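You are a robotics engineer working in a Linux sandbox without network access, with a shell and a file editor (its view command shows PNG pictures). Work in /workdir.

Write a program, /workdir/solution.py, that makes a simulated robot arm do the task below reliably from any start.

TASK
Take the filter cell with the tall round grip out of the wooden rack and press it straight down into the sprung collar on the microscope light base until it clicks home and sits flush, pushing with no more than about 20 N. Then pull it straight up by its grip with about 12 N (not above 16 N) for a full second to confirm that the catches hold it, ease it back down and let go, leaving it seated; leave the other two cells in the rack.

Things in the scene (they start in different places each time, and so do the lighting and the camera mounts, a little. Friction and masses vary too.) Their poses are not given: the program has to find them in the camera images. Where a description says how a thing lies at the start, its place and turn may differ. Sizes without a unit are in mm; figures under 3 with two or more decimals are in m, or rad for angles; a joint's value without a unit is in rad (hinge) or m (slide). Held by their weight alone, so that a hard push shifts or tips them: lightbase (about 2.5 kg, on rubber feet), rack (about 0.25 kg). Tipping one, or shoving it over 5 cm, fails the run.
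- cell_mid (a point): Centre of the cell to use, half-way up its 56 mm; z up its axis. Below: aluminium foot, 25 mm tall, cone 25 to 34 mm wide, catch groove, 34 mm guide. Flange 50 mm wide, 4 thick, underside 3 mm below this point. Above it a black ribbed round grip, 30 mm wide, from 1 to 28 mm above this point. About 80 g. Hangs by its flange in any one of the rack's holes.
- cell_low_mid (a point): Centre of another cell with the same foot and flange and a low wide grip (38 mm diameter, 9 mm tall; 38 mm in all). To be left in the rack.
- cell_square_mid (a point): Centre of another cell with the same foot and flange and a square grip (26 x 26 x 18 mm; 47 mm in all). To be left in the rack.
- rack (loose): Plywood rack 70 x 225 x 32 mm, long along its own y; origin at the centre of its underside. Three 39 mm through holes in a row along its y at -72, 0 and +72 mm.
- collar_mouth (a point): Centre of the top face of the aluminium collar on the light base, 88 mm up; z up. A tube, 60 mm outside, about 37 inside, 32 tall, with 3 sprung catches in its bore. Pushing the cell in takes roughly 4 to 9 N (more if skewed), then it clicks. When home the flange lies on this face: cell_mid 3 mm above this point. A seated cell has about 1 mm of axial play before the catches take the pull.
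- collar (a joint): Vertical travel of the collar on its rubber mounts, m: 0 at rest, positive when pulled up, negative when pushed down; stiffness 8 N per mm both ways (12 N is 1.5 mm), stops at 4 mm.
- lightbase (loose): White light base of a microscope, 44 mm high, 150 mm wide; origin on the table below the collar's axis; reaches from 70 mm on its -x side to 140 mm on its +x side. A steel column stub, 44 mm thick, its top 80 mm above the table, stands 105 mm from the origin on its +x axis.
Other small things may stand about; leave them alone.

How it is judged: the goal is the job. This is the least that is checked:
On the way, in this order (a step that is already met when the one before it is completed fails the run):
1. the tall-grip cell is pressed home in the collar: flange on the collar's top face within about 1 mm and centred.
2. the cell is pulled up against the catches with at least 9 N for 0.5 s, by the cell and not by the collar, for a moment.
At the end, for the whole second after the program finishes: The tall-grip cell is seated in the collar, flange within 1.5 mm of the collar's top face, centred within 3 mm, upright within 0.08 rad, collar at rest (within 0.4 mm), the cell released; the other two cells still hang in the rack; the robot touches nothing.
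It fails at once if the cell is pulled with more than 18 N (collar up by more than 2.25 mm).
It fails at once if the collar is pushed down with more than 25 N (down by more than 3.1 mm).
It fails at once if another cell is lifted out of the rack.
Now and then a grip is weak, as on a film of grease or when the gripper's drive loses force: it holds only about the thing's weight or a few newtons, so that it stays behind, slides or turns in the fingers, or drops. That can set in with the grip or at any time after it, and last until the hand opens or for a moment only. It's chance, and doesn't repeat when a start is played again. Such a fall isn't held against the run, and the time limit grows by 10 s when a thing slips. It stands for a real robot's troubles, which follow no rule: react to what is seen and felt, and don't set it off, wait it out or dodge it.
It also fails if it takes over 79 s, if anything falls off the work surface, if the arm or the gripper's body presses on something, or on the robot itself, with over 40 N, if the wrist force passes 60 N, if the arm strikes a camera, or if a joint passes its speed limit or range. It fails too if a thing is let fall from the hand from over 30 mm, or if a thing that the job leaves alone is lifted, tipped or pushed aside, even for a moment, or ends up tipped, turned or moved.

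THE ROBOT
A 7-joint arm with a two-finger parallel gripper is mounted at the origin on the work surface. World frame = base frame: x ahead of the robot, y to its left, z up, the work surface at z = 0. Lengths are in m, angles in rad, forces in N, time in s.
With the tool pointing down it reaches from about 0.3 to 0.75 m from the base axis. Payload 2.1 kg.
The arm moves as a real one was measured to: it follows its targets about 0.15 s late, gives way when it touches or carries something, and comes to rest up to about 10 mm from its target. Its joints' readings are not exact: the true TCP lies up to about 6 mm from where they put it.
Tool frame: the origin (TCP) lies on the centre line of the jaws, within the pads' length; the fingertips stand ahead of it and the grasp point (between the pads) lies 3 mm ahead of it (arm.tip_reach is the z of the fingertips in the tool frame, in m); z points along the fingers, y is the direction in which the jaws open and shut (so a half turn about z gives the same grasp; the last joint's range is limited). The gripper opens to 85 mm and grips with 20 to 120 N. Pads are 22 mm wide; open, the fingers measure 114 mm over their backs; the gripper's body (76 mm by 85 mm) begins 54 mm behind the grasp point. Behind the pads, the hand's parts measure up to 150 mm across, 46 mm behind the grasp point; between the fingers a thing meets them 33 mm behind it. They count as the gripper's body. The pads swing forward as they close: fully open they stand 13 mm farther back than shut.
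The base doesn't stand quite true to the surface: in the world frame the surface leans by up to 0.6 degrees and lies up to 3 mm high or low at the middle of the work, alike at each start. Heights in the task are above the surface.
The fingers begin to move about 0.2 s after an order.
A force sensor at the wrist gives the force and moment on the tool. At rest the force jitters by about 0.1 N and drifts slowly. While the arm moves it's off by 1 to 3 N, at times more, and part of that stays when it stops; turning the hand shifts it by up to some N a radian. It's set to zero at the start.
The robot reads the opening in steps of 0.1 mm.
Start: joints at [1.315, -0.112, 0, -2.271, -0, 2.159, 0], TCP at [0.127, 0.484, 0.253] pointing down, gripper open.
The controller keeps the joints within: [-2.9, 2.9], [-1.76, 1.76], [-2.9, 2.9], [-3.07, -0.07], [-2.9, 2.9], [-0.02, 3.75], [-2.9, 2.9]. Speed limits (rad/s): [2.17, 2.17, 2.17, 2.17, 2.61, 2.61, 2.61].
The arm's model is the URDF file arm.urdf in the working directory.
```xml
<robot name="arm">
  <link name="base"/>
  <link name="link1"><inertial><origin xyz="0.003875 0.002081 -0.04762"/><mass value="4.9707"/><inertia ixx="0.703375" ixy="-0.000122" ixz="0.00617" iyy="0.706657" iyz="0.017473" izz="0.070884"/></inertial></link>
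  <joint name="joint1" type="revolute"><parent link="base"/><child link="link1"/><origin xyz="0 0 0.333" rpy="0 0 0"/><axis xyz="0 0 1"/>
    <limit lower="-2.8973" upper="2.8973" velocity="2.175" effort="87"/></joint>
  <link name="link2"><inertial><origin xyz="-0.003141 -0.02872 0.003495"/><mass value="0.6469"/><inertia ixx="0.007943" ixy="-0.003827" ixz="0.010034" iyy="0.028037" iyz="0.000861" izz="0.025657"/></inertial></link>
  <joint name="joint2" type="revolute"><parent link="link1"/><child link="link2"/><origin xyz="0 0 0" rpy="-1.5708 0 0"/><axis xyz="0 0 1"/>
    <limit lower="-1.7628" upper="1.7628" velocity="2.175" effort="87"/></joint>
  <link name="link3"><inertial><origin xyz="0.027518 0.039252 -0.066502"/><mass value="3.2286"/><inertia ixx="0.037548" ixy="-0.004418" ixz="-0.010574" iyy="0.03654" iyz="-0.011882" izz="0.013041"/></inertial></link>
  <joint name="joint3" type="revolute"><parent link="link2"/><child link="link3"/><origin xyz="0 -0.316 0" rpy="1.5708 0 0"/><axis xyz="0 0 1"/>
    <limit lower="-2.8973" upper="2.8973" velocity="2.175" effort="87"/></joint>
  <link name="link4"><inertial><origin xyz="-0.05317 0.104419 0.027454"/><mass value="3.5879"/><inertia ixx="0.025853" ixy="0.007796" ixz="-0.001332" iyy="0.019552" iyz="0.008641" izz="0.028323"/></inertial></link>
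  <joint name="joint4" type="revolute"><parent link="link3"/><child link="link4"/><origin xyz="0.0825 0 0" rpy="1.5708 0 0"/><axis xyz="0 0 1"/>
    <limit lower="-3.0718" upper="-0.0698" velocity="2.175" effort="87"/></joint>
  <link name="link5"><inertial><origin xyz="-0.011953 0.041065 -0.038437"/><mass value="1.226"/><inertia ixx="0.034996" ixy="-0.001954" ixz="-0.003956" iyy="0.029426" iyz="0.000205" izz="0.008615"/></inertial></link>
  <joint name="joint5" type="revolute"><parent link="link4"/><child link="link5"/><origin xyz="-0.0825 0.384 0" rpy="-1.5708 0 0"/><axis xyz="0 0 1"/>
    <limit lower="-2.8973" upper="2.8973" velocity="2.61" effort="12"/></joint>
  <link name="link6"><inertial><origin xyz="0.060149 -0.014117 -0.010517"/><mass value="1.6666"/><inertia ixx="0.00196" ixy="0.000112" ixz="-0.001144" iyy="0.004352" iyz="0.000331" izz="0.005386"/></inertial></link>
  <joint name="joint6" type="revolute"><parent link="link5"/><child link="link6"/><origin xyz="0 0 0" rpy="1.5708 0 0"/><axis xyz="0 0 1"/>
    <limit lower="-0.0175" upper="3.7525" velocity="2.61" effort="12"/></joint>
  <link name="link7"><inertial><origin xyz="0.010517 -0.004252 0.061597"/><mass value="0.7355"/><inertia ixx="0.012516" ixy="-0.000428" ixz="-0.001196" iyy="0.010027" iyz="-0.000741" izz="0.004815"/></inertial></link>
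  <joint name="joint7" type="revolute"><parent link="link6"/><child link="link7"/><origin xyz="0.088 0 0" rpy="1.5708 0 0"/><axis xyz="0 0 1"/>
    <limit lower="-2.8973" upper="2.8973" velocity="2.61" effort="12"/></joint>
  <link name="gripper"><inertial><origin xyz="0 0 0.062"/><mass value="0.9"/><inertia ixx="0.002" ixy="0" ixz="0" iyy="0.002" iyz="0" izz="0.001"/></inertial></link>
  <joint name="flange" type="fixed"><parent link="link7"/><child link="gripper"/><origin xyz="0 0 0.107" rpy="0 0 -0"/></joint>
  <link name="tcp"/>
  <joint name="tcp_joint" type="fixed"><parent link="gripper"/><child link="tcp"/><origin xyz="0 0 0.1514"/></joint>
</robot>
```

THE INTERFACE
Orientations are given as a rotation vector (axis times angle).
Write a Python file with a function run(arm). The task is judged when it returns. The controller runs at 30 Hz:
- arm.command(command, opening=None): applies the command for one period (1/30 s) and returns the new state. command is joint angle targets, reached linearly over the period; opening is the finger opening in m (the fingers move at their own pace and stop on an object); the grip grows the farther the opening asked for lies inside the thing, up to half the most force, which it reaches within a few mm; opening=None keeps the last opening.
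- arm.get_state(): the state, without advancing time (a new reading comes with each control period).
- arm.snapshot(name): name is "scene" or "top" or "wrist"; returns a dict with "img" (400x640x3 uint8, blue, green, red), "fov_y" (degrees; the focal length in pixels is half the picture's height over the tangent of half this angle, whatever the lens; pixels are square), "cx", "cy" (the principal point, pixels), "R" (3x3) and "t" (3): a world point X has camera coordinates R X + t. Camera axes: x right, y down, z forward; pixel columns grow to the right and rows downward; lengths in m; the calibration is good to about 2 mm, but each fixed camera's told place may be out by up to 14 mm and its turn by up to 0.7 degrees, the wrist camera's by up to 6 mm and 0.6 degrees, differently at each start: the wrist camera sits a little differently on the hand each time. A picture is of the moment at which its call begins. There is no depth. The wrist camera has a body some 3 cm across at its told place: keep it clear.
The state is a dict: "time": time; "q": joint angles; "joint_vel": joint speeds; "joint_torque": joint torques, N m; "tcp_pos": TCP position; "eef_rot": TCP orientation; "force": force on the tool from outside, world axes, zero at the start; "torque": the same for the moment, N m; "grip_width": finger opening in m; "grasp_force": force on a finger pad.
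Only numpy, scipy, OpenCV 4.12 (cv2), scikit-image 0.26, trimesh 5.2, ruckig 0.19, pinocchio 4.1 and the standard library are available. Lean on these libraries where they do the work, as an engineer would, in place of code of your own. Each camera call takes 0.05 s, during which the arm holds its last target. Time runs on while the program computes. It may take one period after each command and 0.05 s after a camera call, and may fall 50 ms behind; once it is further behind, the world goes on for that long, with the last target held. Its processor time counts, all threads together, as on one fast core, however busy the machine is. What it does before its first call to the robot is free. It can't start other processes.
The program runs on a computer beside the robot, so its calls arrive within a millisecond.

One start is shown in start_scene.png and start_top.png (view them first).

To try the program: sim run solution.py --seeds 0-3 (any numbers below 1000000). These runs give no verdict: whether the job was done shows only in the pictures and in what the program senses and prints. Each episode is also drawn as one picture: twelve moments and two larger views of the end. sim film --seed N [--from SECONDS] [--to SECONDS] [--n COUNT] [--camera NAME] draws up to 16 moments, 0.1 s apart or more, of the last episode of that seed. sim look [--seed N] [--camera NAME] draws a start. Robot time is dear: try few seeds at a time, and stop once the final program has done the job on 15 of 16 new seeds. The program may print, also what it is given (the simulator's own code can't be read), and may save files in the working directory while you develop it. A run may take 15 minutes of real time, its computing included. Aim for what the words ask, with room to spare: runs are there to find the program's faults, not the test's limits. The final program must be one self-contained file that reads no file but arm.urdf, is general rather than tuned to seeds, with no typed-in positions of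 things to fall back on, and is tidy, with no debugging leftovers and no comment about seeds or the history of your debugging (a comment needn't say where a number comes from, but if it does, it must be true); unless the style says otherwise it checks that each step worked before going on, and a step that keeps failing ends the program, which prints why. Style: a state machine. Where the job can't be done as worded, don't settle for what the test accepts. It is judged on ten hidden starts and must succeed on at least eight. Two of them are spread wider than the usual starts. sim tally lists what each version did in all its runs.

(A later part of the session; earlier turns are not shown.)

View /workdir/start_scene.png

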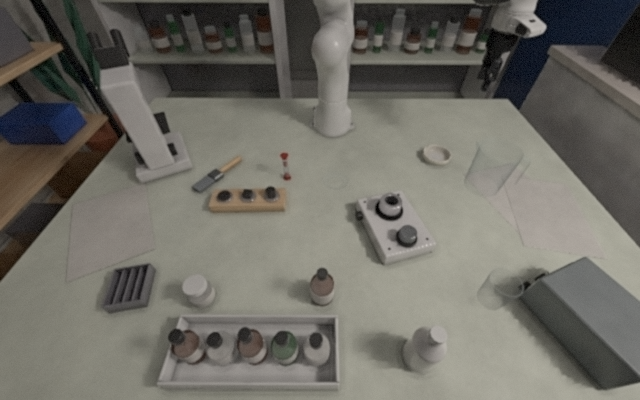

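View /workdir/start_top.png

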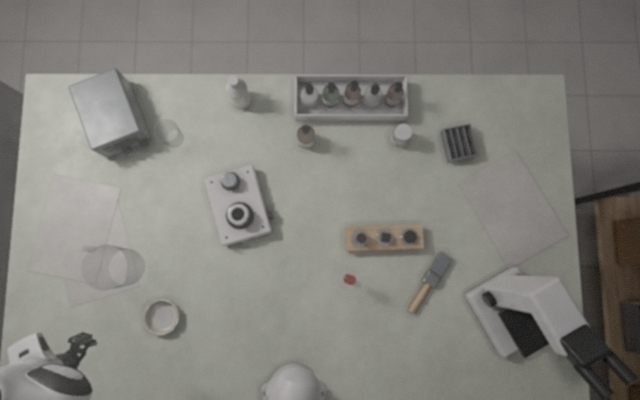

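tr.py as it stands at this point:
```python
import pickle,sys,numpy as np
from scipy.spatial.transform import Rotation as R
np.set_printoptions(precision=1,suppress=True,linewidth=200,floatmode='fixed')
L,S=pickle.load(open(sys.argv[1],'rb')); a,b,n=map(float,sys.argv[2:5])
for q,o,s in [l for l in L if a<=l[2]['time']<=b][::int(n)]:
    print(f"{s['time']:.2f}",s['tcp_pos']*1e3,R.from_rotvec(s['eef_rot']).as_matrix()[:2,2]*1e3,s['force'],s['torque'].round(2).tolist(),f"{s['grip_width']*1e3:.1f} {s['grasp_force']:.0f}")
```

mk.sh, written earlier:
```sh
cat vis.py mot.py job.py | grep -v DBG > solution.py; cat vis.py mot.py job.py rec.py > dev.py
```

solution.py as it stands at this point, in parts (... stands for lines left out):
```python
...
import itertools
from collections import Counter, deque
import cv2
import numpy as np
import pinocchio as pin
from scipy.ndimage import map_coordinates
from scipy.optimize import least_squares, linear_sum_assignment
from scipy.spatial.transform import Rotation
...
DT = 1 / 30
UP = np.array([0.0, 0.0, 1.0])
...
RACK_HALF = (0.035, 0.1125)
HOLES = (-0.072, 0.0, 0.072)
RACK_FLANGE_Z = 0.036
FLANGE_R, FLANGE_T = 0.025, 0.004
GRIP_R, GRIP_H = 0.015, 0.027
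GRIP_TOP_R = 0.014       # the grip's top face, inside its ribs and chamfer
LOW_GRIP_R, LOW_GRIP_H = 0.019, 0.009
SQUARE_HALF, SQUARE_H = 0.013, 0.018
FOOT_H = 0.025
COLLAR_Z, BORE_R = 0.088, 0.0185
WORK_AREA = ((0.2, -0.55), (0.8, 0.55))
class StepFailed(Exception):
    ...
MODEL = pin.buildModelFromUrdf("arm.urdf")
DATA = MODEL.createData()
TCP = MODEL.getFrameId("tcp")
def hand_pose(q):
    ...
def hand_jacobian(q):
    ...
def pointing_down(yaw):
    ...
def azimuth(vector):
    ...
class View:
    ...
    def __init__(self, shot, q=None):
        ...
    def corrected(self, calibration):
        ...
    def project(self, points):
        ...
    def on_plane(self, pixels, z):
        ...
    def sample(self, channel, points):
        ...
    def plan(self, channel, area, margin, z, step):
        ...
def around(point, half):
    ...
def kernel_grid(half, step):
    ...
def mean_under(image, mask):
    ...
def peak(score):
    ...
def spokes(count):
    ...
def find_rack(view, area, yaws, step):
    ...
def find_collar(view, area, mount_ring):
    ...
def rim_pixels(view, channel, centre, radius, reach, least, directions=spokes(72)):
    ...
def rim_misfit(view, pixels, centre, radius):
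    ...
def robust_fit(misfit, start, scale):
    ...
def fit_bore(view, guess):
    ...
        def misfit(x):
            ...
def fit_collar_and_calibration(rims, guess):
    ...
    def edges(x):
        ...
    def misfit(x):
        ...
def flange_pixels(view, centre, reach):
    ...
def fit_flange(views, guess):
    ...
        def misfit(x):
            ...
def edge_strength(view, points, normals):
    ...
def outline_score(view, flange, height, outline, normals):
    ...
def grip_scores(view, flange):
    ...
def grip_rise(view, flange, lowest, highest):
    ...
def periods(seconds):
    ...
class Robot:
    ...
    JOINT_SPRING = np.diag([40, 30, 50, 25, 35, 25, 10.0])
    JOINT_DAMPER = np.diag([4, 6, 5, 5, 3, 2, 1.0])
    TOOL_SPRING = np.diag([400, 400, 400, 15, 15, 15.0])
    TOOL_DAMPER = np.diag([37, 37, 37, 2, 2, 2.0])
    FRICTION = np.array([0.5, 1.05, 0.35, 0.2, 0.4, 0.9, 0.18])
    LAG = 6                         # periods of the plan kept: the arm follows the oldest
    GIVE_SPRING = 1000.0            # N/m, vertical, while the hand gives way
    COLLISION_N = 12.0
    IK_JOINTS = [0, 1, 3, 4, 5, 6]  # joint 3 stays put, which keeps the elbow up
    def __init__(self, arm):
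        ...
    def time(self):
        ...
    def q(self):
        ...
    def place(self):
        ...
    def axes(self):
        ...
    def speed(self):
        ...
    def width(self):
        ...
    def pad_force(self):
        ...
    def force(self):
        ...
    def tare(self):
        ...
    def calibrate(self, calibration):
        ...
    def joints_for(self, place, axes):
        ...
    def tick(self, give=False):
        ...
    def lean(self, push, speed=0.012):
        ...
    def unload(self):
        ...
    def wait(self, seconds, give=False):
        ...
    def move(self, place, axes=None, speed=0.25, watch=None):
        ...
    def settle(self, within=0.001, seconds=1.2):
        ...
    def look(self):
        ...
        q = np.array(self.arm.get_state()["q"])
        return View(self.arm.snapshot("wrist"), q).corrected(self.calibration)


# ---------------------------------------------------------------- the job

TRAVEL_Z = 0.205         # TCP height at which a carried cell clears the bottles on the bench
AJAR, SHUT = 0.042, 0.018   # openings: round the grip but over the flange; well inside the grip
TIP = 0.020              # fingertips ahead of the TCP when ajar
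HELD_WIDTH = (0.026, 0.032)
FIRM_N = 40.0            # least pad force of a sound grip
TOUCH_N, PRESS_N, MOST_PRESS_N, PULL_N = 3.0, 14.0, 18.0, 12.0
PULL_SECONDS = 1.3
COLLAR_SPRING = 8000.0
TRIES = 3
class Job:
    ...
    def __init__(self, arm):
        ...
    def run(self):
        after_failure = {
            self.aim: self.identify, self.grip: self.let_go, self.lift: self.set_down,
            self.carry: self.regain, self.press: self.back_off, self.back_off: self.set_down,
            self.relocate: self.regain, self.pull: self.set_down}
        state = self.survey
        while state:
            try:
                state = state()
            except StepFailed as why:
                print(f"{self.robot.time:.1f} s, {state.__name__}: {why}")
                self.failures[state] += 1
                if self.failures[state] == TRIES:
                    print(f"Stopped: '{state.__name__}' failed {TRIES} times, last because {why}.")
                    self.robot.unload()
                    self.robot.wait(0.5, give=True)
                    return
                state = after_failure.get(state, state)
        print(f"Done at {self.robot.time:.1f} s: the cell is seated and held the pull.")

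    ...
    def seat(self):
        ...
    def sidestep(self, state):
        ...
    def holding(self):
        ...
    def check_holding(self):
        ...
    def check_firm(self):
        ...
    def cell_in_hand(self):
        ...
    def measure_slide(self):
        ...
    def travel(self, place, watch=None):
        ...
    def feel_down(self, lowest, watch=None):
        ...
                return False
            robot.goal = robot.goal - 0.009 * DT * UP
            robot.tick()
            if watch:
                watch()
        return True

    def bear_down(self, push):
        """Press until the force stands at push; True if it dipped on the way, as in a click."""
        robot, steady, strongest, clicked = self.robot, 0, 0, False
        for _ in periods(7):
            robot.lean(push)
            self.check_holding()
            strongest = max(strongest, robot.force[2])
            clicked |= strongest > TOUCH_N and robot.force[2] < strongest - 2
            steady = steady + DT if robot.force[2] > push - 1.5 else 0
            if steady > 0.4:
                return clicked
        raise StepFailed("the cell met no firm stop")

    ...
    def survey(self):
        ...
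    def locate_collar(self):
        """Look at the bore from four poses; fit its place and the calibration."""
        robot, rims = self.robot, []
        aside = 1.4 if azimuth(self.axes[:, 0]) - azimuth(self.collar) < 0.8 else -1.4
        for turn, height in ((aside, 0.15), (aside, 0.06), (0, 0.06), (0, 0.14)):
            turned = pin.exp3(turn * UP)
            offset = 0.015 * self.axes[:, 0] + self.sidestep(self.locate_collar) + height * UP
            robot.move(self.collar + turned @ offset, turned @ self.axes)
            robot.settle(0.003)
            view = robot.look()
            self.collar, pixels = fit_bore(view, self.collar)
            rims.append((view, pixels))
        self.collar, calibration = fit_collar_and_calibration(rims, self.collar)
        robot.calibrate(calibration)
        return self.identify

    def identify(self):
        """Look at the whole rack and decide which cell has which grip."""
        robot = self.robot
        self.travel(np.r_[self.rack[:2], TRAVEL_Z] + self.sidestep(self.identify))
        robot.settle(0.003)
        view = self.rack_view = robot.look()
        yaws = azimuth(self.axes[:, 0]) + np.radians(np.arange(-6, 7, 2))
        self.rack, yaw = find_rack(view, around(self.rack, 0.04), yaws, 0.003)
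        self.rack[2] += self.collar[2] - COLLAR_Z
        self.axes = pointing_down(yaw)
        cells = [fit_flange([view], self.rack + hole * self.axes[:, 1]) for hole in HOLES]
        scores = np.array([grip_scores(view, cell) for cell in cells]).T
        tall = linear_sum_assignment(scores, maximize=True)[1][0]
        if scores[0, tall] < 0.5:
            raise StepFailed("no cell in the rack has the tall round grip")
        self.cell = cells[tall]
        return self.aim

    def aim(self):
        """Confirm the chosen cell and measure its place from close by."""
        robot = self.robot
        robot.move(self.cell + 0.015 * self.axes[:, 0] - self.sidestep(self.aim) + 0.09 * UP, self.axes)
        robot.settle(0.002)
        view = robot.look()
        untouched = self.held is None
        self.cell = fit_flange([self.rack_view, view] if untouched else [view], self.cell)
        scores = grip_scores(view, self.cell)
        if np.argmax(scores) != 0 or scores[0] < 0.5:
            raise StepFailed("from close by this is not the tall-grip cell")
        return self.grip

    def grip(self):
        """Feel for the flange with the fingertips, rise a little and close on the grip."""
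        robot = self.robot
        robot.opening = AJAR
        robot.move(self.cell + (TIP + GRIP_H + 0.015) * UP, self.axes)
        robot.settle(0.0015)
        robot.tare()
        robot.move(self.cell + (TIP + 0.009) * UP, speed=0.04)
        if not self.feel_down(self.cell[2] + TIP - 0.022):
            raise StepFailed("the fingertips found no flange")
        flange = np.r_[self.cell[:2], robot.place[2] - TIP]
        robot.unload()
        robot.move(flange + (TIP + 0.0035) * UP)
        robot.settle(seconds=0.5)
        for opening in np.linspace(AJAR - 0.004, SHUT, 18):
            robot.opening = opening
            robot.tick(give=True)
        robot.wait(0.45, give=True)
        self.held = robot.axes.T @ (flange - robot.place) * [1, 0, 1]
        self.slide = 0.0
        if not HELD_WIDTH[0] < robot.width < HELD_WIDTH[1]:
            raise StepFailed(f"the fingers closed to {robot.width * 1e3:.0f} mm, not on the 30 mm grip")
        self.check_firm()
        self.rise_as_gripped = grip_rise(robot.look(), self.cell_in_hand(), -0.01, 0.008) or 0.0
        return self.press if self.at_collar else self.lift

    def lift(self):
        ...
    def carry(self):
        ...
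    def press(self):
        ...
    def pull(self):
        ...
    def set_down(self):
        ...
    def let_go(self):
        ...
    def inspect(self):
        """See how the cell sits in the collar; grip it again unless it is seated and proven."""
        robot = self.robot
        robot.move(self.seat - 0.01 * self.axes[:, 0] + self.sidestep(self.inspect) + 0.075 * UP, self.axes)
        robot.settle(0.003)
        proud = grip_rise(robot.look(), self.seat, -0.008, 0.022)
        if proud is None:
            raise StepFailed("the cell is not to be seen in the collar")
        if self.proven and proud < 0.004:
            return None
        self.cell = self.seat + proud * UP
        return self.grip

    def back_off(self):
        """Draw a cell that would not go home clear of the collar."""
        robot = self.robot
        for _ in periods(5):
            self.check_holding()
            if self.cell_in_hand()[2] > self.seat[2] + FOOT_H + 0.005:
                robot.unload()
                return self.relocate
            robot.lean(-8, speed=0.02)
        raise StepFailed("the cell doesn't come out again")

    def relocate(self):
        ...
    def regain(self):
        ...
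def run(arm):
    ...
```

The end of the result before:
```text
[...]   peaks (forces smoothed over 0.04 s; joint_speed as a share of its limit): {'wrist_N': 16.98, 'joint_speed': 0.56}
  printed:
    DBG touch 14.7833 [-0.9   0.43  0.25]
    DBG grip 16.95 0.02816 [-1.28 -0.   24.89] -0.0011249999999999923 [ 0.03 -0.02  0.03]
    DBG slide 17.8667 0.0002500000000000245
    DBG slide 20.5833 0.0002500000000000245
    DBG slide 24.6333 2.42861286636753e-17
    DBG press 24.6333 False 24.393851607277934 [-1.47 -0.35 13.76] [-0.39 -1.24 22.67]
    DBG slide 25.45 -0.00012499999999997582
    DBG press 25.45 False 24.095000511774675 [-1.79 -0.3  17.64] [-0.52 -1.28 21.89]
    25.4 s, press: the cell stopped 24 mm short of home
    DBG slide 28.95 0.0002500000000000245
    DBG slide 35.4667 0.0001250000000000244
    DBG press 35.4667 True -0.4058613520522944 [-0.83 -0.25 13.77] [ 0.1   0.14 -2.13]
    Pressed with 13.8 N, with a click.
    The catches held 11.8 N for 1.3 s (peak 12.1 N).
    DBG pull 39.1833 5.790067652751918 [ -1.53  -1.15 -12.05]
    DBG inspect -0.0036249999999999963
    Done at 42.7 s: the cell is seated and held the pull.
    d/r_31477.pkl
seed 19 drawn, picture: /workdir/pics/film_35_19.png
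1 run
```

```bash
cd /workdir; python3 - <<'E'
import pickle,cv2,numpy as np
rows=[]
for f,k in (('80959',-3),('80959',-1),('31477',-1)):
    L,S=pickle.load(open(f'd/r_{f}.pkl','rb'))
    rows.append(cv2.resize((255*(S[k][1]['img'][150:370,160:370]/255.)**.7).astype(np.uint8),None,fx=3,fy=3,interpolation=cv2.INTER_CUBIC))
cv2.imwrite('m.png',np.hstack(rows))
E
python3 tr.py d/r_80959.pkl 27.6 29.2 3;  python3 tr.py d/r_80959.pkl 22.4 24 3
```

View /workdir/m.png

```text
27.61 [502.3 292.8 164.0] [  8.8 -11.6] [1.2 0.2 0.2] [0.05, 0.09, -0.02] 42.0 0
27.71 [500.8 292.1 162.4] [  5.7 -13.4] [ 0.7  0.0 -0.3] [0.04, 0.13, -0.01] 42.0 0
27.81 [500.2 291.7 161.8] [  4.5 -14.2] [ 0.5 -0.1  0.1] [0.03, 0.14, -0.01] 42.0 0
27.91 [500.9 292.1 162.1] [  7.1 -12.7] [1.1 0.4 0.0] [0.05, 0.1, -0.01] 42.0 0
28.01 [501.1 292.3 162.2] [  8.0 -12.1] [ 0.7  0.2 -0.0] [0.03, 0.11, -0.02] 42.0 0
28.11 [501.1 292.4 162.1] [  7.9 -12.1] [0.6 0.2 0.5] [0.06, 0.08, -0.02] 42.0 0
28.21 [500.8 292.2 160.9] [  6.2 -13.1] [ 0.4 -0.1 -0.0] [0.05, 0.1, -0.02] 42.0 0
28.31 [500.6 292.2 157.6] [  4.8 -13.9] [0.2 0.0 0.8] [0.05, 0.1, -0.02] 42.0 0
28.41 [500.6 292.2 151.9] [  4.7 -13.8] [0.8 0.0 0.2] [0.05, 0.09, -0.02] 42.0 0
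28.51 [503.2 291.9 147.5] [ 12.1 -13.4] [ 2.5 -2.1  8.8] [-0.97, -0.49, -0.01] 42.0 5
28.61 [505.6 291.2 146.4] [ 17.9 -11.5] [ 1.6 -1.4 12.3] [-0.75, -0.32, -0.04] 42.0 6
28.71 [505.8 291.3 144.8] [ 18.8 -10.9] [ 2.2 -3.9 19.5] [-1.46, -0.43, -0.04] 42.0 10
28.81 [509.4 291.0 147.8] [25.0 -7.3] [ 1.0 -0.0  5.2] [-0.04, 0.15, -0.03] 42.0 2
28.91 [510.0 289.7 147.2] [24.2 -7.8] [ 0.5 -0.6  0.8] [0.0, 0.05, -0.02] 49.4 0
29.01 [507.3 289.3 143.4] [ 17.4 -11.2] [ 0.6 -0.4  2.9] [-0.35, 0.01, 0.01] 50.1 2
29.11 [508.2 290.0 144.3] [ 19.2 -10.1] [ 0.3 -2.0  1.8] [-0.5, 0.13, -0.02] 50.1 1
22.43 [501.1 290.4 182.9] [  0.8 -15.0] [-0.3  2.0  1.0] [0.06, 0.11, -0.02] 28.2 59
22.52 [501.7 290.6 166.6] [  0.5 -14.7] [ 0.4  0.3 -1.1] [0.05, 0.1, -0.01] 28.2 59
22.62 [503.0 291.4 155.4] [  1.3 -14.0] [ 0.8  0.4 -2.6] [0.05, 0.08, -0.02] 28.5 59
22.73 [504.0 292.0 152.8] [  3.6 -12.5] [ 0.2  0.1 -1.5] [-0.01, 0.15, -0.01] 28.5 59
22.82 [504.5 292.3 153.9] [  5.7 -11.2] [ 0.5  0.0 -0.0] [0.06, 0.07, -0.01] 28.5 0
22.93 [504.8 292.7 155.2] [  7.7 -10.1] [ 0.4  0.7 -0.2] [0.07, 0.12, -0.02] 28.5 0
23.02 [505.0 293.0 156.4] [ 9.4 -9.1] [0.9 0.4 0.1] [0.05, 0.1, -0.01] 33.0 0
23.12 [504.8 292.9 157.2] [10.3 -8.6] [ 0.8  0.3 -0.5] [0.04, 0.09, -0.02] 33.0 0
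23.23 [504.1 292.5 157.5] [10.1 -8.7] [ 0.2 -0.1 -0.1] [-0.03, 0.12, -0.01] 29.5 1
23.32 [503.9 292.5 157.9] [10.5 -8.6] [0.7 0.2 0.8] [0.05, 0.14, -0.02] 18.1 0
23.43 [503.8 292.6 158.0] [10.6 -8.5] [ 0.4 -0.0  0.7] [0.03, 0.07, -0.02] 18.0 1
23.52 [503.8 292.7 158.0] [10.7 -8.5] [0.4 0.1 1.0] [0.02, 0.08, -0.01] 18.0 1
23.62 [503.8 292.7 158.0] [10.6 -8.5] [0.4 0.0 0.8] [0.02, 0.08, -0.01] 18.0 1
23.73 [503.7 292.7 157.9] [10.5 -8.6] [ 0.7 -0.2  1.7] [0.01, 0.05, -0.01] 18.0 1
23.82 [503.6 292.7 157.7] [10.2 -8.8] [ 0.8 -0.1  2.0] [0.01, 0.02, -0.02] 18.0 1
23.93 [503.6 292.8 157.7] [10.2 -8.8] [ 0.8 -0.1  2.0] [-0.0, -0.0, -0.02] 18.0 1
```

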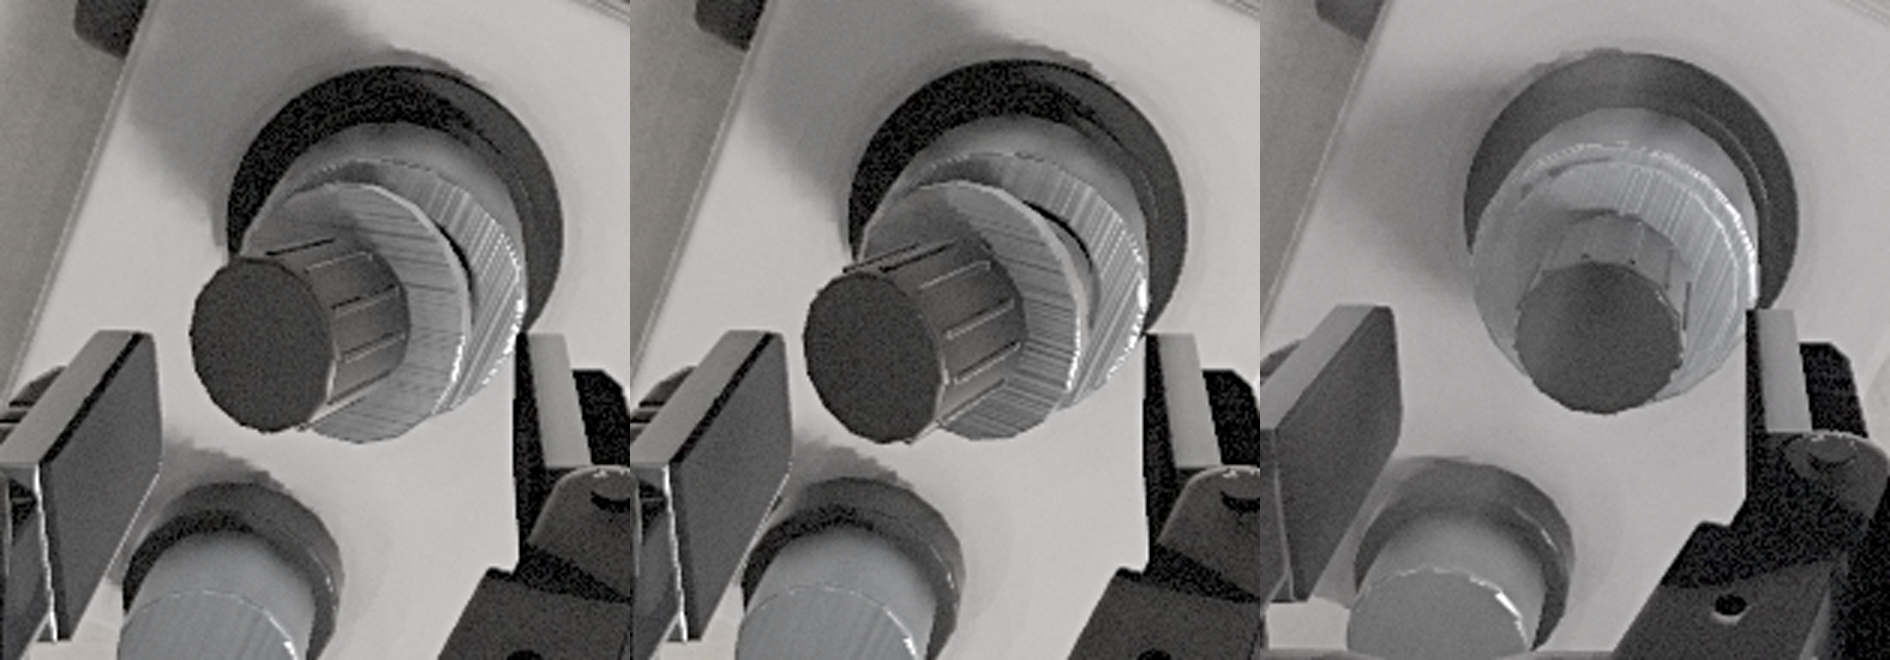

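```bash
cd /workdir; python3 - <<'E'
exec(open('ed.py').read())
v+='''

def grip_lean(view, seat):
    """Level offset from the collar's axis of the dark grip of a loose cell, seen from above."""
    step = 0.001
    light, points = view.plan(view.light, around(seat, 0.022), 0.012, seat[2] + 1.3 * GRIP_H, step)
    darkness = -mean_under(light, np.hypot(*kernel_grid(0.012, step)) < 0.012)
    return (points[peak(darkness)] - seat)[:2]
'''
j=between(j,'        proud = grip_rise(robot.look(), self.seat','    def back_off','''        view = robot.look()
        proud = grip_rise(view, self.seat, -0.008, 0.022)
        print('DBG inspect', proud, proud is not None and grip_scores(view, self.seat + proud * UP)[0])
        if proud is None or proud > 0.004 or grip_scores(view, self.seat + proud * UP)[0] < 0.5:
            raise StepFailed("the cell is not seen to sit flush in the collar")
        self.cell = self.seat
        return None if self.proven else self.grip

    def reseat(self):
        """Right a cell that lies loose in the collar, closing the jaws along its lean, and push it in."""
        robot = self.robot
        if self.proven:
            return self.inspect
        robot.opening = WIDE
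        over_camera = robot.place - robot.look().place
        robot.move(np.r_[self.seat[:2] + over_camera[:2], self.seat[2] + 0.085])
        robot.settle(0.003)
        lean, axes = grip_lean(robot.look(), self.seat), self.axes
        print('DBG lean', lean*1e3)
        if np.linalg.norm(lean) > 0.005:
            outward = azimuth(self.seat)
            axes = pointing_down(outward + (azimuth(lean) - outward) % np.pi - np.pi / 2)
        robot.move(self.seat + 0.085 * UP, axes)
        robot.settle(0.002)
        robot.tare()
        robot.move(self.seat + (TIP + 0.022) * UP, speed=0.04)
        self.close_from(WIDE)
        self.bear_down(PRESS_N)
        return self.set_down

''')
j=between(j,'        for opening in np.lin','        self.held = robot.axes','        self.close_from(AJAR)\n')
j=rep(j,'    def bear_down','''    def close_from(self, opening):
        """Close slowly, giving way: the pads swing forward as they close."""
        robot = self.robot
        for step in np.arange(opening - 0.004, SHUT, -0.035 * DT):
            robot.opening = step
            robot.tick(give=True)
        robot.opening = SHUT
        robot.wait(0.45, give=True)

    def bear_down''')
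j=rep(j,'''AJAR, SHUT = 0.042, 0.018   # openings: round the grip but over the flange; well inside the grip
''','''WIDE = 0.085             # openings: the widest,
AJAR = 0.042             # clear of the grip but over the flange,
SHUT = 0.018             # and well inside the grip
''')
j=rep(j,'self.pull: self.set_down}','self.pull: self.set_down, self.inspect: self.reseat,\n            self.reseat: self.let_go}')
save()
E
sh mk.sh
(cat dev.py inj.py; echo "TRIG=lambda x,s:.1<x['tcp_pos'][2]<.16 and x['tcp_pos'][1]>0.03 and x['time']>21
DUR=.4;OPEN=.033;SPOOF=lambda x,s:.0285") > i4.py
sim run i4.py --seeds 18,20,21 | grep -v 'DBG \(cal\|id\|aim\|slide\)'
```

```text
seed 18: ran (55.74 s, 0.06 s of it while the program computed)
  peaks (forces smoothed over 0.04 s; joint_speed as a share of its limit): {'wrist_N': 13.77, 'joint_speed': 0.57}
  printed:
    DBG touch 15.5417 [-0.63  1.32  0.05]
    DBG grip 17.7083 0.02816 [-1.22 -0.   24.92] -0.0006249999999999919 [0.35 0.24 0.27]
    INJECT 24.625 [0.5  0.29 0.16]
    25.4 s, press: the cell has left the fingers
    25.4 s, back_off: the cell has left the fingers
    DBG inspect None False
    28.0 s, inspect: the cell is not seen to sit flush in the collar
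    DBG lean [-13. -12.]
    DBG inspect -0.002249999999999995 0.95479935
    DBG touch 44.0917 [-0.31  0.03 -2.48]
    DBG grip 46.2583 0.02816 [-0.39 -0.   24.43] 0.00012500000000000878 [-0.42 -0.15  1.54]
    DBG press 47.775 False -2.6910632527589566 [ 1.28  0.81 13.69] [-0.51 -0.54 -4.4 ]
    Pressed with 13.7 N, without a click.
    The catches held 11.7 N for 1.3 s (peak 12.0 N).
    DBG pull 51.2917 5.8088779173682825 [  0.49  -0.43 -11.96]
    DBG inspect -0.002124999999999995 0.9374358
    Done at 54.4 s: the cell is seated and held the pull.
    d/r_80959.pkl
seed 20: ran (50.94 s, 0.09 s of it while the program computed)
  peaks (forces smoothed over 0.04 s; joint_speed as a share of its limit): {'wrist_N': 24.82, 'joint_speed': 0.55}
  printed:
    DBG touch 14.8083 [-0.16  0.42  1.28]
    DBG grip 16.975 0.02827 [-0.39 -0.   23.33] -0.0009999999999999922 [-0.67  0.28  5.29]
    INJECT 21.0583 [0.43 0.14 0.16]
    22.3 s, carry: the cell has left the fingers
    DBG inspect 0.0013750000000000082 0.48571953
    24.8 s, inspect: the cell is not seen to sit flush in the collar
    DBG lean [  0. -18.]
    31.0 s, reseat: the cell has left the fingers
    DBG inspect -0.0012499999999999942 0.99551606
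    DBG touch 37.7583 [ 0.09 -0.34 -2.07]
    DBG grip 39.8583 0.02827 [-0.74  0.   24.34] 0.0006250000000000092 [-0.21  0.94 -0.82]
    DBG press 41.875 False -2.57954344288728 [ 2.24  2.17 14.18] [-1.83  0.06 -4.35]
    Pressed with 14.2 N, without a click.
    The catches held 11.8 N for 1.3 s (peak 12.1 N).
    DBG pull 46.2583 5.826388193843679 [ -1.92  -1.1  -12.1 ]
    DBG inspect -0.0008749999999999938 0.99340534
    Done at 49.6 s: the cell is seated and held the pull.
    d/r_45449.pkl
seed 21: ran (44.98 s, 0.07 s of it while the program computed)
  peaks (forces smoothed over 0.04 s; joint_speed as a share of its limit): {'wrist_N': 14.95, 'joint_speed': 0.55}
  printed:
    DBG touch 14.9833 [-0.61  0.51  0.24]
    DBG grip 17.15 0.02816 [-1.21  0.   24.99] -0.00024999999999999155 [ 0.29 -0.15  0.52]
    INJECT 21.2333 [0.64 0.11 0.16]
    DBG press 25.0 True -4.498546601968631 [ 0.65  0.82 13.78] [ 0.17 -1.15 -6.22]
    Pressed with 13.8 N, with a click.
    26.9 s, pull: the grip went weak at 6 N
    DBG inspect -0.000999999999999994 0.95794064
    DBG touch 33.1667 [-0.45 -0.24 -0.81]
    DBG grip 35.3333 0.02816 [-0.23 -0.   24.33] 8.673617379884035e-18 [-0.5   0.11  1.93]
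    DBG press 36.9167 False -1.151264352400174 [ 2.49  0.79 13.71] [-0.84 -0.16 -2.87]
    Pressed with 13.7 N, without a click.
    The catches held 11.8 N for 1.3 s (peak 12.0 N).
    DBG pull 40.4333 5.982929515421731 [  1.12   0.19 -11.96]
    DBG inspect -0.0004999999999999935 0.9720405
    Done at 43.6 s: the cell is seated and held the pull.
    d/r_13338.pkl
seed 18 drawn, picture: /workdir/pics/film_38_18.png
seed 20 drawn, picture: /workdir/pics/film_38_20.png
seed 21 drawn, picture: /workdir/pics/film_38_21.png
3 run
```

```bash
cd /workdir; python3 tr.py d/r_45449.pkl 27.6 31.6 2; python3 - <<'E'
import pickle,numpy as np
for f in ('45449','13338','80959'):
    L,S=pickle.load(open(f'd/r_{f}.pkl','rb')); print([(round(s['time'],2),s['force'].round(0).tolist()) for q,o,s in L if np.linalg.norm(s['force'])>15.5])
E
python3 tr.py d/r_45449.pkl 15.8 17.1 3
```

```text
27.61 [429.9 138.8 181.0] [  5.3 -12.8] [ 1.4 -0.2  0.0] [0.06, 0.08, 0.03] 85.0 0
27.68 [429.9 138.8 181.0] [  5.3 -12.8] [ 1.1 -0.2 -0.2] [0.04, 0.1, 0.02] 85.0 0
27.74 [429.9 138.8 181.0] [  5.3 -12.8] [ 1.1 -0.2 -0.1] [0.05, 0.09, 0.02] 85.0 0
27.81 [429.8 138.9 181.0] [  5.3 -12.8] [ 1.3 -0.3 -0.1] [0.05, 0.08, 0.03] 85.0 0
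27.88 [429.4 138.7 180.6] [  4.3 -13.2] [ 1.4 -0.1 -0.0] [0.06, 0.07, 0.03] 85.0 0
27.94 [428.5 138.5 179.3] [  2.4 -13.8] [ 0.9 -0.3  0.3] [0.05, 0.09, 0.02] 85.0 0
28.01 [427.9 138.3 177.0] [  1.7 -13.9] [ 1.7 -0.4  0.4] [0.05, 0.11, 0.03] 85.0 0
28.07 [427.7 138.3 173.4] [  2.1 -13.6] [ 1.0 -0.4  0.8] [0.05, 0.1, 0.02] 85.0 0
28.14 [427.8 138.5 168.8] [  2.5 -13.2] [ 2.0 -1.0  1.7] [0.05, 0.09, 0.03] 85.0 0
28.21 [427.9 138.6 163.5] [  2.2 -13.1] [ 2.2 -0.9  0.8] [0.04, 0.09, 0.03] 85.0 0
28.27 [428.2 138.8 158.0] [  1.5 -13.1] [ 2.1 -1.0 -0.2] [0.04, 0.09, 0.03] 85.0 0
28.34 [428.5 139.0 152.7] [  0.8 -13.1] [ 2.2 -0.2 -0.7] [0.05, 0.09, 0.03] 85.0 0
28.41 [428.8 139.2 148.2] [  0.7 -12.9] [ 1.8  0.0 -0.2] [0.05, 0.09, 0.02] 85.0 0
28.48 [429.0 139.3 144.6] [  1.0 -12.5] [ 1.6 -0.2 -0.8] [0.05, 0.09, 0.02] 85.0 0
28.54 [429.1 139.4 141.8] [  1.6 -12.2] [ 0.8  0.0 -0.1] [0.05, 0.09, 0.03] 85.0 0
28.61 [429.1 139.5 140.0] [  2.3 -11.9] [ 1.6 -0.3 -0.2] [0.05, 0.09, 0.03] 85.0 0
28.68 [429.1 139.5 139.0] [  2.9 -11.6] [ 1.1 -0.1 -0.2] [0.05, 0.09, 0.02] 85.0 0
28.74 [429.1 139.6 138.8] [  3.6 -11.3] [ 1.0 -0.2  0.2] [0.04, 0.12, 0.02] 85.0 0
28.81 [429.3 139.6 138.8] [  4.4 -11.0] [ 1.1 -0.1  0.1] [0.04, 0.09, 0.03] 85.0 0
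28.88 [429.5 139.7 138.9] [  5.1 -10.8] [ 1.2 -0.3  0.1] [0.05, 0.1, 0.02] 85.0 0
28.94 [429.5 139.7 138.9] [  5.1 -10.8] [ 1.1  0.1 -0.1] [0.05, 0.09, 0.02] 80.1 0
29.01 [429.4 139.7 138.8] [  5.0 -10.8] [ 1.1 -0.2  0.1] [0.05, 0.09, 0.02] 77.7 0
29.07 [429.4 139.7 138.8] [  5.0 -10.8] [ 0.9 -0.1 -0.0] [0.06, 0.1, 0.02] 75.2 0
29.14 [429.4 139.7 138.8] [  5.0 -10.8] [ 0.9 -0.1 -0.1] [0.05, 0.09, 0.03] 72.9 0
29.21 [429.4 139.7 138.8] [  5.0 -10.8] [ 1.1 -0.0  0.1] [0.05, 0.1, 0.03] 70.6 0
29.27 [429.4 139.7 138.8] [  5.1 -10.8] [ 1.2 -0.1  0.0] [0.05, 0.09, 0.02] 68.3 0
29.34 [429.4 139.7 138.8] [  5.2 -10.7] [ 1.1 -0.1 -0.1] [0.05, 0.11, 0.03] 66.0 0
29.41 [429.5 139.7 138.9] [  5.3 -10.7] [ 1.1 -0.1 -0.1] [0.04, 0.1, 0.03] 63.6 0
29.48 [429.5 139.5 138.9] [  5.3 -10.7] [ 1.3 -1.5  1.5] [-0.39, 0.08, 0.03] 61.3 1
29.54 [429.8 138.7 138.9] [  5.3 -10.6] [ 1.3 -3.0  2.8] [-0.82, 0.1, 0.03] 59.0 1
29.61 [430.2 137.5 138.9] [  5.3 -10.4] [ 0.9 -3.6  2.9] [-0.89, 0.11, 0.03] 56.6 1
29.68 [430.5 136.8 139.0] [  5.5 -10.2] [ 1.1 -6.1  4.5] [-1.57, 0.16, 0.04] 54.3 3
29.74 [430.9 136.2 139.5] [ 6.6 -9.8] [ 0.9 -7.4  5.6] [-2.12, 0.16, 0.03] 52.0 4
29.81 [431.5 135.5 140.3] [ 8.2 -9.4] [ 1.1 -8.5  6.3] [-2.37, 0.1, 0.03] 49.7 4
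29.88 [432.0 134.9 140.9] [ 9.7 -9.5] [ 1.1 -9.9  7.2] [-2.73, 0.1, 0.03] 47.4 5
29.94 [432.4 134.3 141.5] [ 11.2 -10.3] [  0.8 -11.4   8.1] [-3.16, 0.12, 0.04] 45.1 5
30.01 [432.8 133.6 141.9] [ 12.6 -11.4] [  1.3 -12.5   9.5] [-3.47, 0.1, 0.02] 42.8 6
30.07 [433.1 132.9 142.3] [ 13.7 -12.2] [  1.1 -13.3  10.2] [-3.78, 0.09, 0.02] 40.5 6
30.14 [433.3 132.1 142.8] [ 14.8 -12.7] [  1.3 -14.5  11.0] [-4.1, 0.1, 0.02] 38.2 7
30.21 [433.6 131.5 143.2] [ 15.9 -13.1] [  1.1 -15.3  12.1] [-4.39, 0.08, 0.01] 35.9 7
30.27 [433.8 131.0 143.7] [ 17.1 -13.2] [  1.1 -15.7  12.5] [-4.41, 0.08, 0.01] 33.4 8
30.34 [433.8 131.0 144.1] [ 17.8 -13.1] [  1.5 -14.9  11.8] [-4.2, -0.0, 0.01] 31.1 8
30.41 [433.7 130.9 144.0] [ 17.6 -13.2] [  1.3 -14.9  12.1] [-4.15, 0.06, 0.01] 29.2 25
30.48 [433.5 130.9 143.8] [ 17.2 -13.3] [  1.1 -15.8  13.0] [-4.45, 0.18, 0.02] 27.3 47
30.54 [433.3 130.8 143.7] [ 16.9 -13.4] [  0.4 -15.7  13.1] [-4.39, 0.29, 0.02] 26.4 57
30.61 [434.4 132.6 145.4] [ 20.7 -11.9] [-1.4 -1.1 24.6] [-0.36, 1.16, -0.04] 22.0 11
30.68 [435.6 137.3 149.8] [30.1 -8.7] [ 2.3 -3.4  8.8] [-0.75, -0.03, -0.01] 19.4 3
30.74 [432.8 139.3 148.2] [26.1 -9.3] [-0.4  1.0  6.2] [0.48, 0.31, 0.01] 18.0 2
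30.81 [429.0 141.5 145.5] [ 19.4 -10.0] [ 2.3  4.3 11.0] [1.16, -0.22, 0.06] 18.0 5
30.88 [428.5 143.8 145.6] [19.2 -8.2] [3.6 3.9 5.4] [1.1, -0.55, 0.09] 18.0 2
30.94 [428.1 143.6 144.6] [17.3 -8.4] [3.4 5.5 4.0] [1.67, -0.61, 0.03] 18.0 5
31.01 [428.6 143.9 144.2] [17.0 -7.7] [2.5 5.3 5.5] [1.5, -0.27, 0.01] 18.0 5
31.07 [429.0 144.0 144.4] [17.4 -7.3] [0.5 4.3 3.7] [1.29, 0.13, 0.01] 18.0 5
31.14 [429.8 144.1 145.0] [18.8 -6.8] [0.1 3.6 1.9] [1.05, 0.44, -0.0] 18.0 3
31.21 [429.9 143.8 145.0] [18.8 -6.8] [ 0.8  0.8 -0.5] [0.23, 0.16, 0.03] 21.6 0
31.27 [430.1 142.1 144.7] [18.1 -6.9] [ 1.5 -0.2  0.0] [0.05, 0.12, 0.02] 31.4 0
31.34 [430.3 140.3 144.4] [17.3 -7.0] [ 1.6 -0.8 -0.2] [-0.02, 0.13, 0.02] 41.2 0
31.41 [430.5 139.7 144.4] [17.3 -7.0] [ 1.5 -0.8  0.1] [-0.0, 0.09, 0.02] 49.6 0
31.48 [430.5 139.7 144.4] [17.3 -7.1] [ 1.1 -0.6  0.0] [0.04, 0.13, 0.03] 49.9 0
31.54 [430.4 139.8 144.3] [17.0 -7.2] [ 1.2 -0.3  0.4] [0.04, 0.11, 0.03] 50.1 0
[(30.01, [1.0, -13.0, 10.0]), (30.04, [1.0, -13.0, 10.0]), (30.07, [1.0, -13.0, 10.0]), (30.11, [1.0, -14.0, 11.0]), (30.14, [1.0, -15.0, 11.0]), (30.18, [1.0, -15.0, 11.0]), (30.21, [1.0, -15.0, 12.0]), (30.24, [1.0, -16.0, 12.0]), (30.27, [1.0, -16.0, 13.0]), (30.31, [1.0, -15.0, 12.0]), (30.34, [1.0, -15.0, 12.0]), (30.38, [1.0, -14.0, 12.0]), (30.41, [1.0, -15.0, 12.0]), (30.44, [1.0, -15.0, 13.0]), (30.48, [1.0, -16.0, 13.0]), (30.51, [1.0, -16.0, 14.0]), (30.54, [0.0, -16.0, 13.0]), (30.57, [1.0, -12.0, 10.0]), (30.61, [-1.0, -1.0, 25.0]), (30.64, [3.0, -10.0, 17.0])]
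[]
[]
15.81 [455.2 -81.7  60.1] [-1.6 -7.2] [ 1.2 -0.0 -0.1] [0.03, 0.09, 0.02] 42.0 0
15.91 [455.4 -81.8  60.1] [-0.8 -7.3] [ 1.1 -0.0  0.3] [0.02, 0.09, 0.03] 42.0 0
16.01 [455.9 -81.8  60.2] [ 1.1 -7.6] [ 1.2 -0.4  0.0] [0.03, 0.09, 0.02] 42.0 0
16.11 [456.0 -81.9  60.3] [ 1.6 -7.7] [ 1.2 -0.2  0.2] [0.03, 0.1, 0.02] 42.0 0
16.21 [456.0 -81.9  60.3] [ 1.6 -7.7] [ 1.3 -0.3  0.1] [0.03, 0.08, 0.03] 35.8 0
16.31 [456.0 -81.9  60.3] [ 1.6 -7.8] [ 1.2 -0.1  0.1] [0.03, 0.1, 0.03] 32.3 0
16.41 [456.1 -81.9  60.4] [ 1.8 -7.9] [ 1.4 -0.5  2.3] [0.09, 0.15, 0.05] 29.2 23
16.51 [456.2 -82.0  60.5] [ 2.3 -8.0] [0.3 0.0 5.2] [0.21, 0.39, 0.03] 28.3 59
16.61 [456.2 -82.0  60.5] [ 2.3 -8.0] [ 0.3 -0.0  5.2] [0.19, 0.37, 0.03] 28.3 59
16.71 [456.2 -82.0  60.5] [ 2.3 -8.0] [ 0.3 -0.1  5.1] [0.19, 0.37, 0.03] 28.3 59
16.81 [456.2 -82.0  60.5] [ 2.3 -8.0] [ 0.4 -0.0  5.0] [0.2, 0.37, 0.03] 28.3 59
16.91 [456.2 -82.0  60.5] [ 2.3 -8.0] [ 0.2 -0.2  5.2] [0.2, 0.37, 0.03] 28.3 59
17.06 [456.2 -82.0  60.5] [ 2.3 -8.0] [ 0.3 -0.1  5.1] [0.2, 0.37, 0.04] 28.3 59
```

```bash
cd /workdir; python3 - <<'E'
exec(open('ed.py').read())
j=between(j,'    def close_from','    def bear_down','''    def close_from(self, opening):
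        """Close slowly, yielding to the cell and pausing while it pushes back."""
        robot = self.robot
        robot.opening = opening - 0.004
        for _ in periods(5):
            if robot.opening <= SHUT:
                robot.wait(0.45, give=True)
                return
            if np.linalg.norm(robot.force) < 6:
                robot.opening -= 0.035 * DT
            robot.lean(0, speed=0.02)
        raise StepFailed("the cell is jammed against a finger")

''')
j=rep(j,'(TIP + 0.022) * UP, speed','(TIP + 0.018) * UP, speed')
j=rep(j,'proud * UP)[0] < 0.5:','proud * UP)[0] < 0.65:')
save()
E
sh mk.sh
(cat dev.py inj.py; echo "TRIG=lambda x,s:.1<x['tcp_pos'][2]<.16 and x['tcp_pos'][1]>0.03 and x['time']>21
DUR=.4;OPEN=.033;SPOOF=lambda x,s:.0285") > i4.py
sim run i4.py --seeds 18,20 | grep -v 'DBG \(cal\|id\|aim\|slide\)'
```

```text
seed 18: ran (50.13 s, 0.05 s of it while the program computed)
  peaks (forces smoothed over 0.04 s; joint_speed as a share of its limit): {'wrist_N': 13.87, 'joint_speed': 0.55}
  printed:
    DBG touch 15.6 [-0.73  1.13 -0.43]
    DBG grip 17.7667 0.02816 [-1.23 -0.   24.96] -0.00037499999999999166 [0.25 0.12 0.38]
    INJECT 22.6833 [0.5  0.29 0.16]
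    23.9 s, carry: the cell has left the fingers
    DBG inspect 0.0005000000000000074 0.4717773
    26.6 s, inspect: the cell is not seen to sit flush in the collar
    DBG lean [ -3. -18.]
    34.2 s, reseat: the cell has left the fingers
    DBG inspect 0.00325000000000001 0.45357618
    36.4 s, inspect: the cell is not seen to sit flush in the collar
    DBG lean [ -1. -18.]
    DBG inspect None False
    48.3 s, inspect: the cell is not seen to sit flush in the collar
    Stopped: 'inspect' failed 3 times, last because the cell is not seen to sit flush in the collar.
    d/r_80959.pkl
seed 20: ran (66.68 s, 0.08 s of it while the program computed)
  peaks (forces smoothed over 0.04 s; joint_speed as a share of its limit): {'wrist_N': 14.0, 'joint_speed': 0.55}
  printed:
    DBG touch 15.9333 [-0.15  0.46  0.71]
    DBG grip 18.1 0.02827 [-0.38  0.   23.31] -0.000749999999999992 [-0.93  0.29  4.8 ]
    INJECT 22.15 [0.43 0.14 0.16]
    23.4 s, carry: the cell has left the fingers
    DBG inspect 0.0026250000000000093 0.5108661
    25.9 s, inspect: the cell is not seen to sit flush in the collar
    DBG lean [  1. -18.]
    DBG inspect None False
    38.8 s, inspect: the cell is not seen to sit flush in the collar
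    DBG lean [  4. -16.]
    DBG inspect 0.002500000000000009 0.98915386
    DBG touch 53.4 [-0.26 -0.18 -2.06]
    DBG grip 55.5 0.02827 [-0.82 -0.   24.29] 0.00137500000000001 [-0.03 -0.01 -0.72]
    DBG press 57.4833 False -2.523921349744319 [ 1.97  0.88 13.89] [-2.75 -0.98 -4.26]
    Pressed with 13.9 N, without a click.
    The catches held 11.7 N for 1.3 s (peak 12.1 N).
    DBG pull 61.6667 5.703715801513076 [ -1.09  -0.51 -12.01]
    DBG inspect 0.0026250000000000093 0.9922913
    Done at 65.3 s: the cell is seated and held the pull.
    d/r_45449.pkl
seed 18 drawn, picture: /workdir/pics/film_40_18.png
seed 20 drawn, picture: /workdir/pics/film_40_20.png
2 run
```

```bash
cd /workdir; python3 - <<'E'
exec(open('ed.py').read())
j=between(j,'    def close_from','    def bear_down','''    def close_from(self, opening, easing=False):
        """Close slowly, giving way: the pads swing forward as they close. With easing the hand
        also rises while the cell pushes back, so that a leaning one can't wedge under a finger."""
        robot = self.robot
        for step in np.arange(opening - 0.004, SHUT, -0.035 * DT):
            robot.opening = step
            if easing and robot.force[2] > 1:
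                robot.goal = robot.goal + 0.035 * DT * UP
            robot.tick(give=True)
        robot.opening = SHUT
        robot.wait(0.45, give=True)

''')
j=rep(j,'self.close_from(WIDE)','self.close_from(WIDE, easing=True)')
save()
E
sh mk.sh
(cat dev.py inj.py; echo "TRIG=lambda x,s:.1<x['tcp_pos'][2]<.16 and x['tcp_pos'][1]>0.03 and x['time']>21
DUR=.4;OPEN=.033;SPOOF=lambda x,s:.0285") > i4.py
sim run i4.py --seeds 18,20 | grep -v 'DBG \(cal\|id\|aim\|slide\)'
```

```text
seed 18: ran (53.15 s, 0.07 s of it while the program computed)
  peaks (forces smoothed over 0.04 s; joint_speed as a share of its limit): {'wrist_N': 13.81, 'joint_speed': 0.55}
  printed:
    DBG touch 15.55 [-0.68  1.16  0.07]
    DBG grip 17.7167 0.02816 [-1.22 -0.   24.91] -0.0006249999999999919 [0.3  0.17 0.14]
    INJECT 22.6333 [0.5  0.29 0.16]
    23.8 s, carry: the cell has left the fingers
    DBG inspect None False
    26.5 s, inspect: the cell is not seen to sit flush in the collar
    DBG lean [ -2. -17.]
    DBG inspect -0.0003749999999999934 0.9695549
    DBG touch 41.3667 [-0.01 -0.52 -2.25]
    DBG grip 43.5333 0.02827 [-0.39 -0.   24.4 ] 0.0011250000000000097 [-0.55 -0.12  1.56]
    DBG press 45.0833 False -2.2489146471741255 [ 1.29  1.08 13.71] [-0.59 -0.56 -3.96]
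    Pressed with 13.7 N, without a click.
    The catches held 11.8 N for 1.3 s (peak 12.1 N).
    DBG pull 48.7 5.884783145972405 [ -0.42  -0.73 -11.96]
    DBG inspect -0.0013749999999999943 0.96977395
    Done at 51.8 s: the cell is seated and held the pull.
    d/r_80959.pkl
seed 20: ran (62.28 s, 0.07 s of it while the program computed)
  peaks (forces smoothed over 0.04 s; joint_speed as a share of its limit): {'wrist_N': 14.08, 'joint_speed': 0.55}
  printed:
    DBG touch 15.8917 [-0.15  0.45  0.75]
    DBG grip 18.0583 0.02827 [-0.36  0.   23.31] -0.0009999999999999922 [-0.91  0.12  5.14]
    INJECT 22.1417 [0.43 0.14 0.16]
    23.4 s, carry: the cell has left the fingers
    DBG inspect 0.0026250000000000093 0.5218649
    25.9 s, inspect: the cell is not seen to sit flush in the collar
    DBG lean [  2. -18.]
    32.2 s, reseat: the cell has left the fingers
    DBG inspect 0.010875000000000017 0.98200154
    34.3 s, inspect: the cell is not seen to sit flush in the collar
    DBG lean [ 1. -4.]
    DBG inspect 0.0031250000000000097 0.9703575
    DBG touch 48.6917 [ 0.06 -0.19 -2.08]
    DBG grip 50.8583 0.02827 [-0.81 -0.   24.36] 0.0011250000000000097 [ 0.28  0.15 -0.32]
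    DBG press 52.975 False -2.5834753673664066 [ 3.19  1.3  13.89] [-2.71 -1.11 -4.32]
    Pressed with 13.9 N, without a click.
    The catches held 11.8 N for 1.3 s (peak 12.1 N).
    DBG pull 57.2583 5.734826993430808 [ -1.59  -0.46 -12.06]
    DBG inspect 0.002500000000000009 0.981961
    Done at 60.9 s: the cell is seated and held the pull.
    d/r_45449.pkl
seed 18 drawn, picture: /workdir/pics/film_42_18.png
seed 20 drawn, picture: /workdir/pics/film_42_20.png
2 run
```

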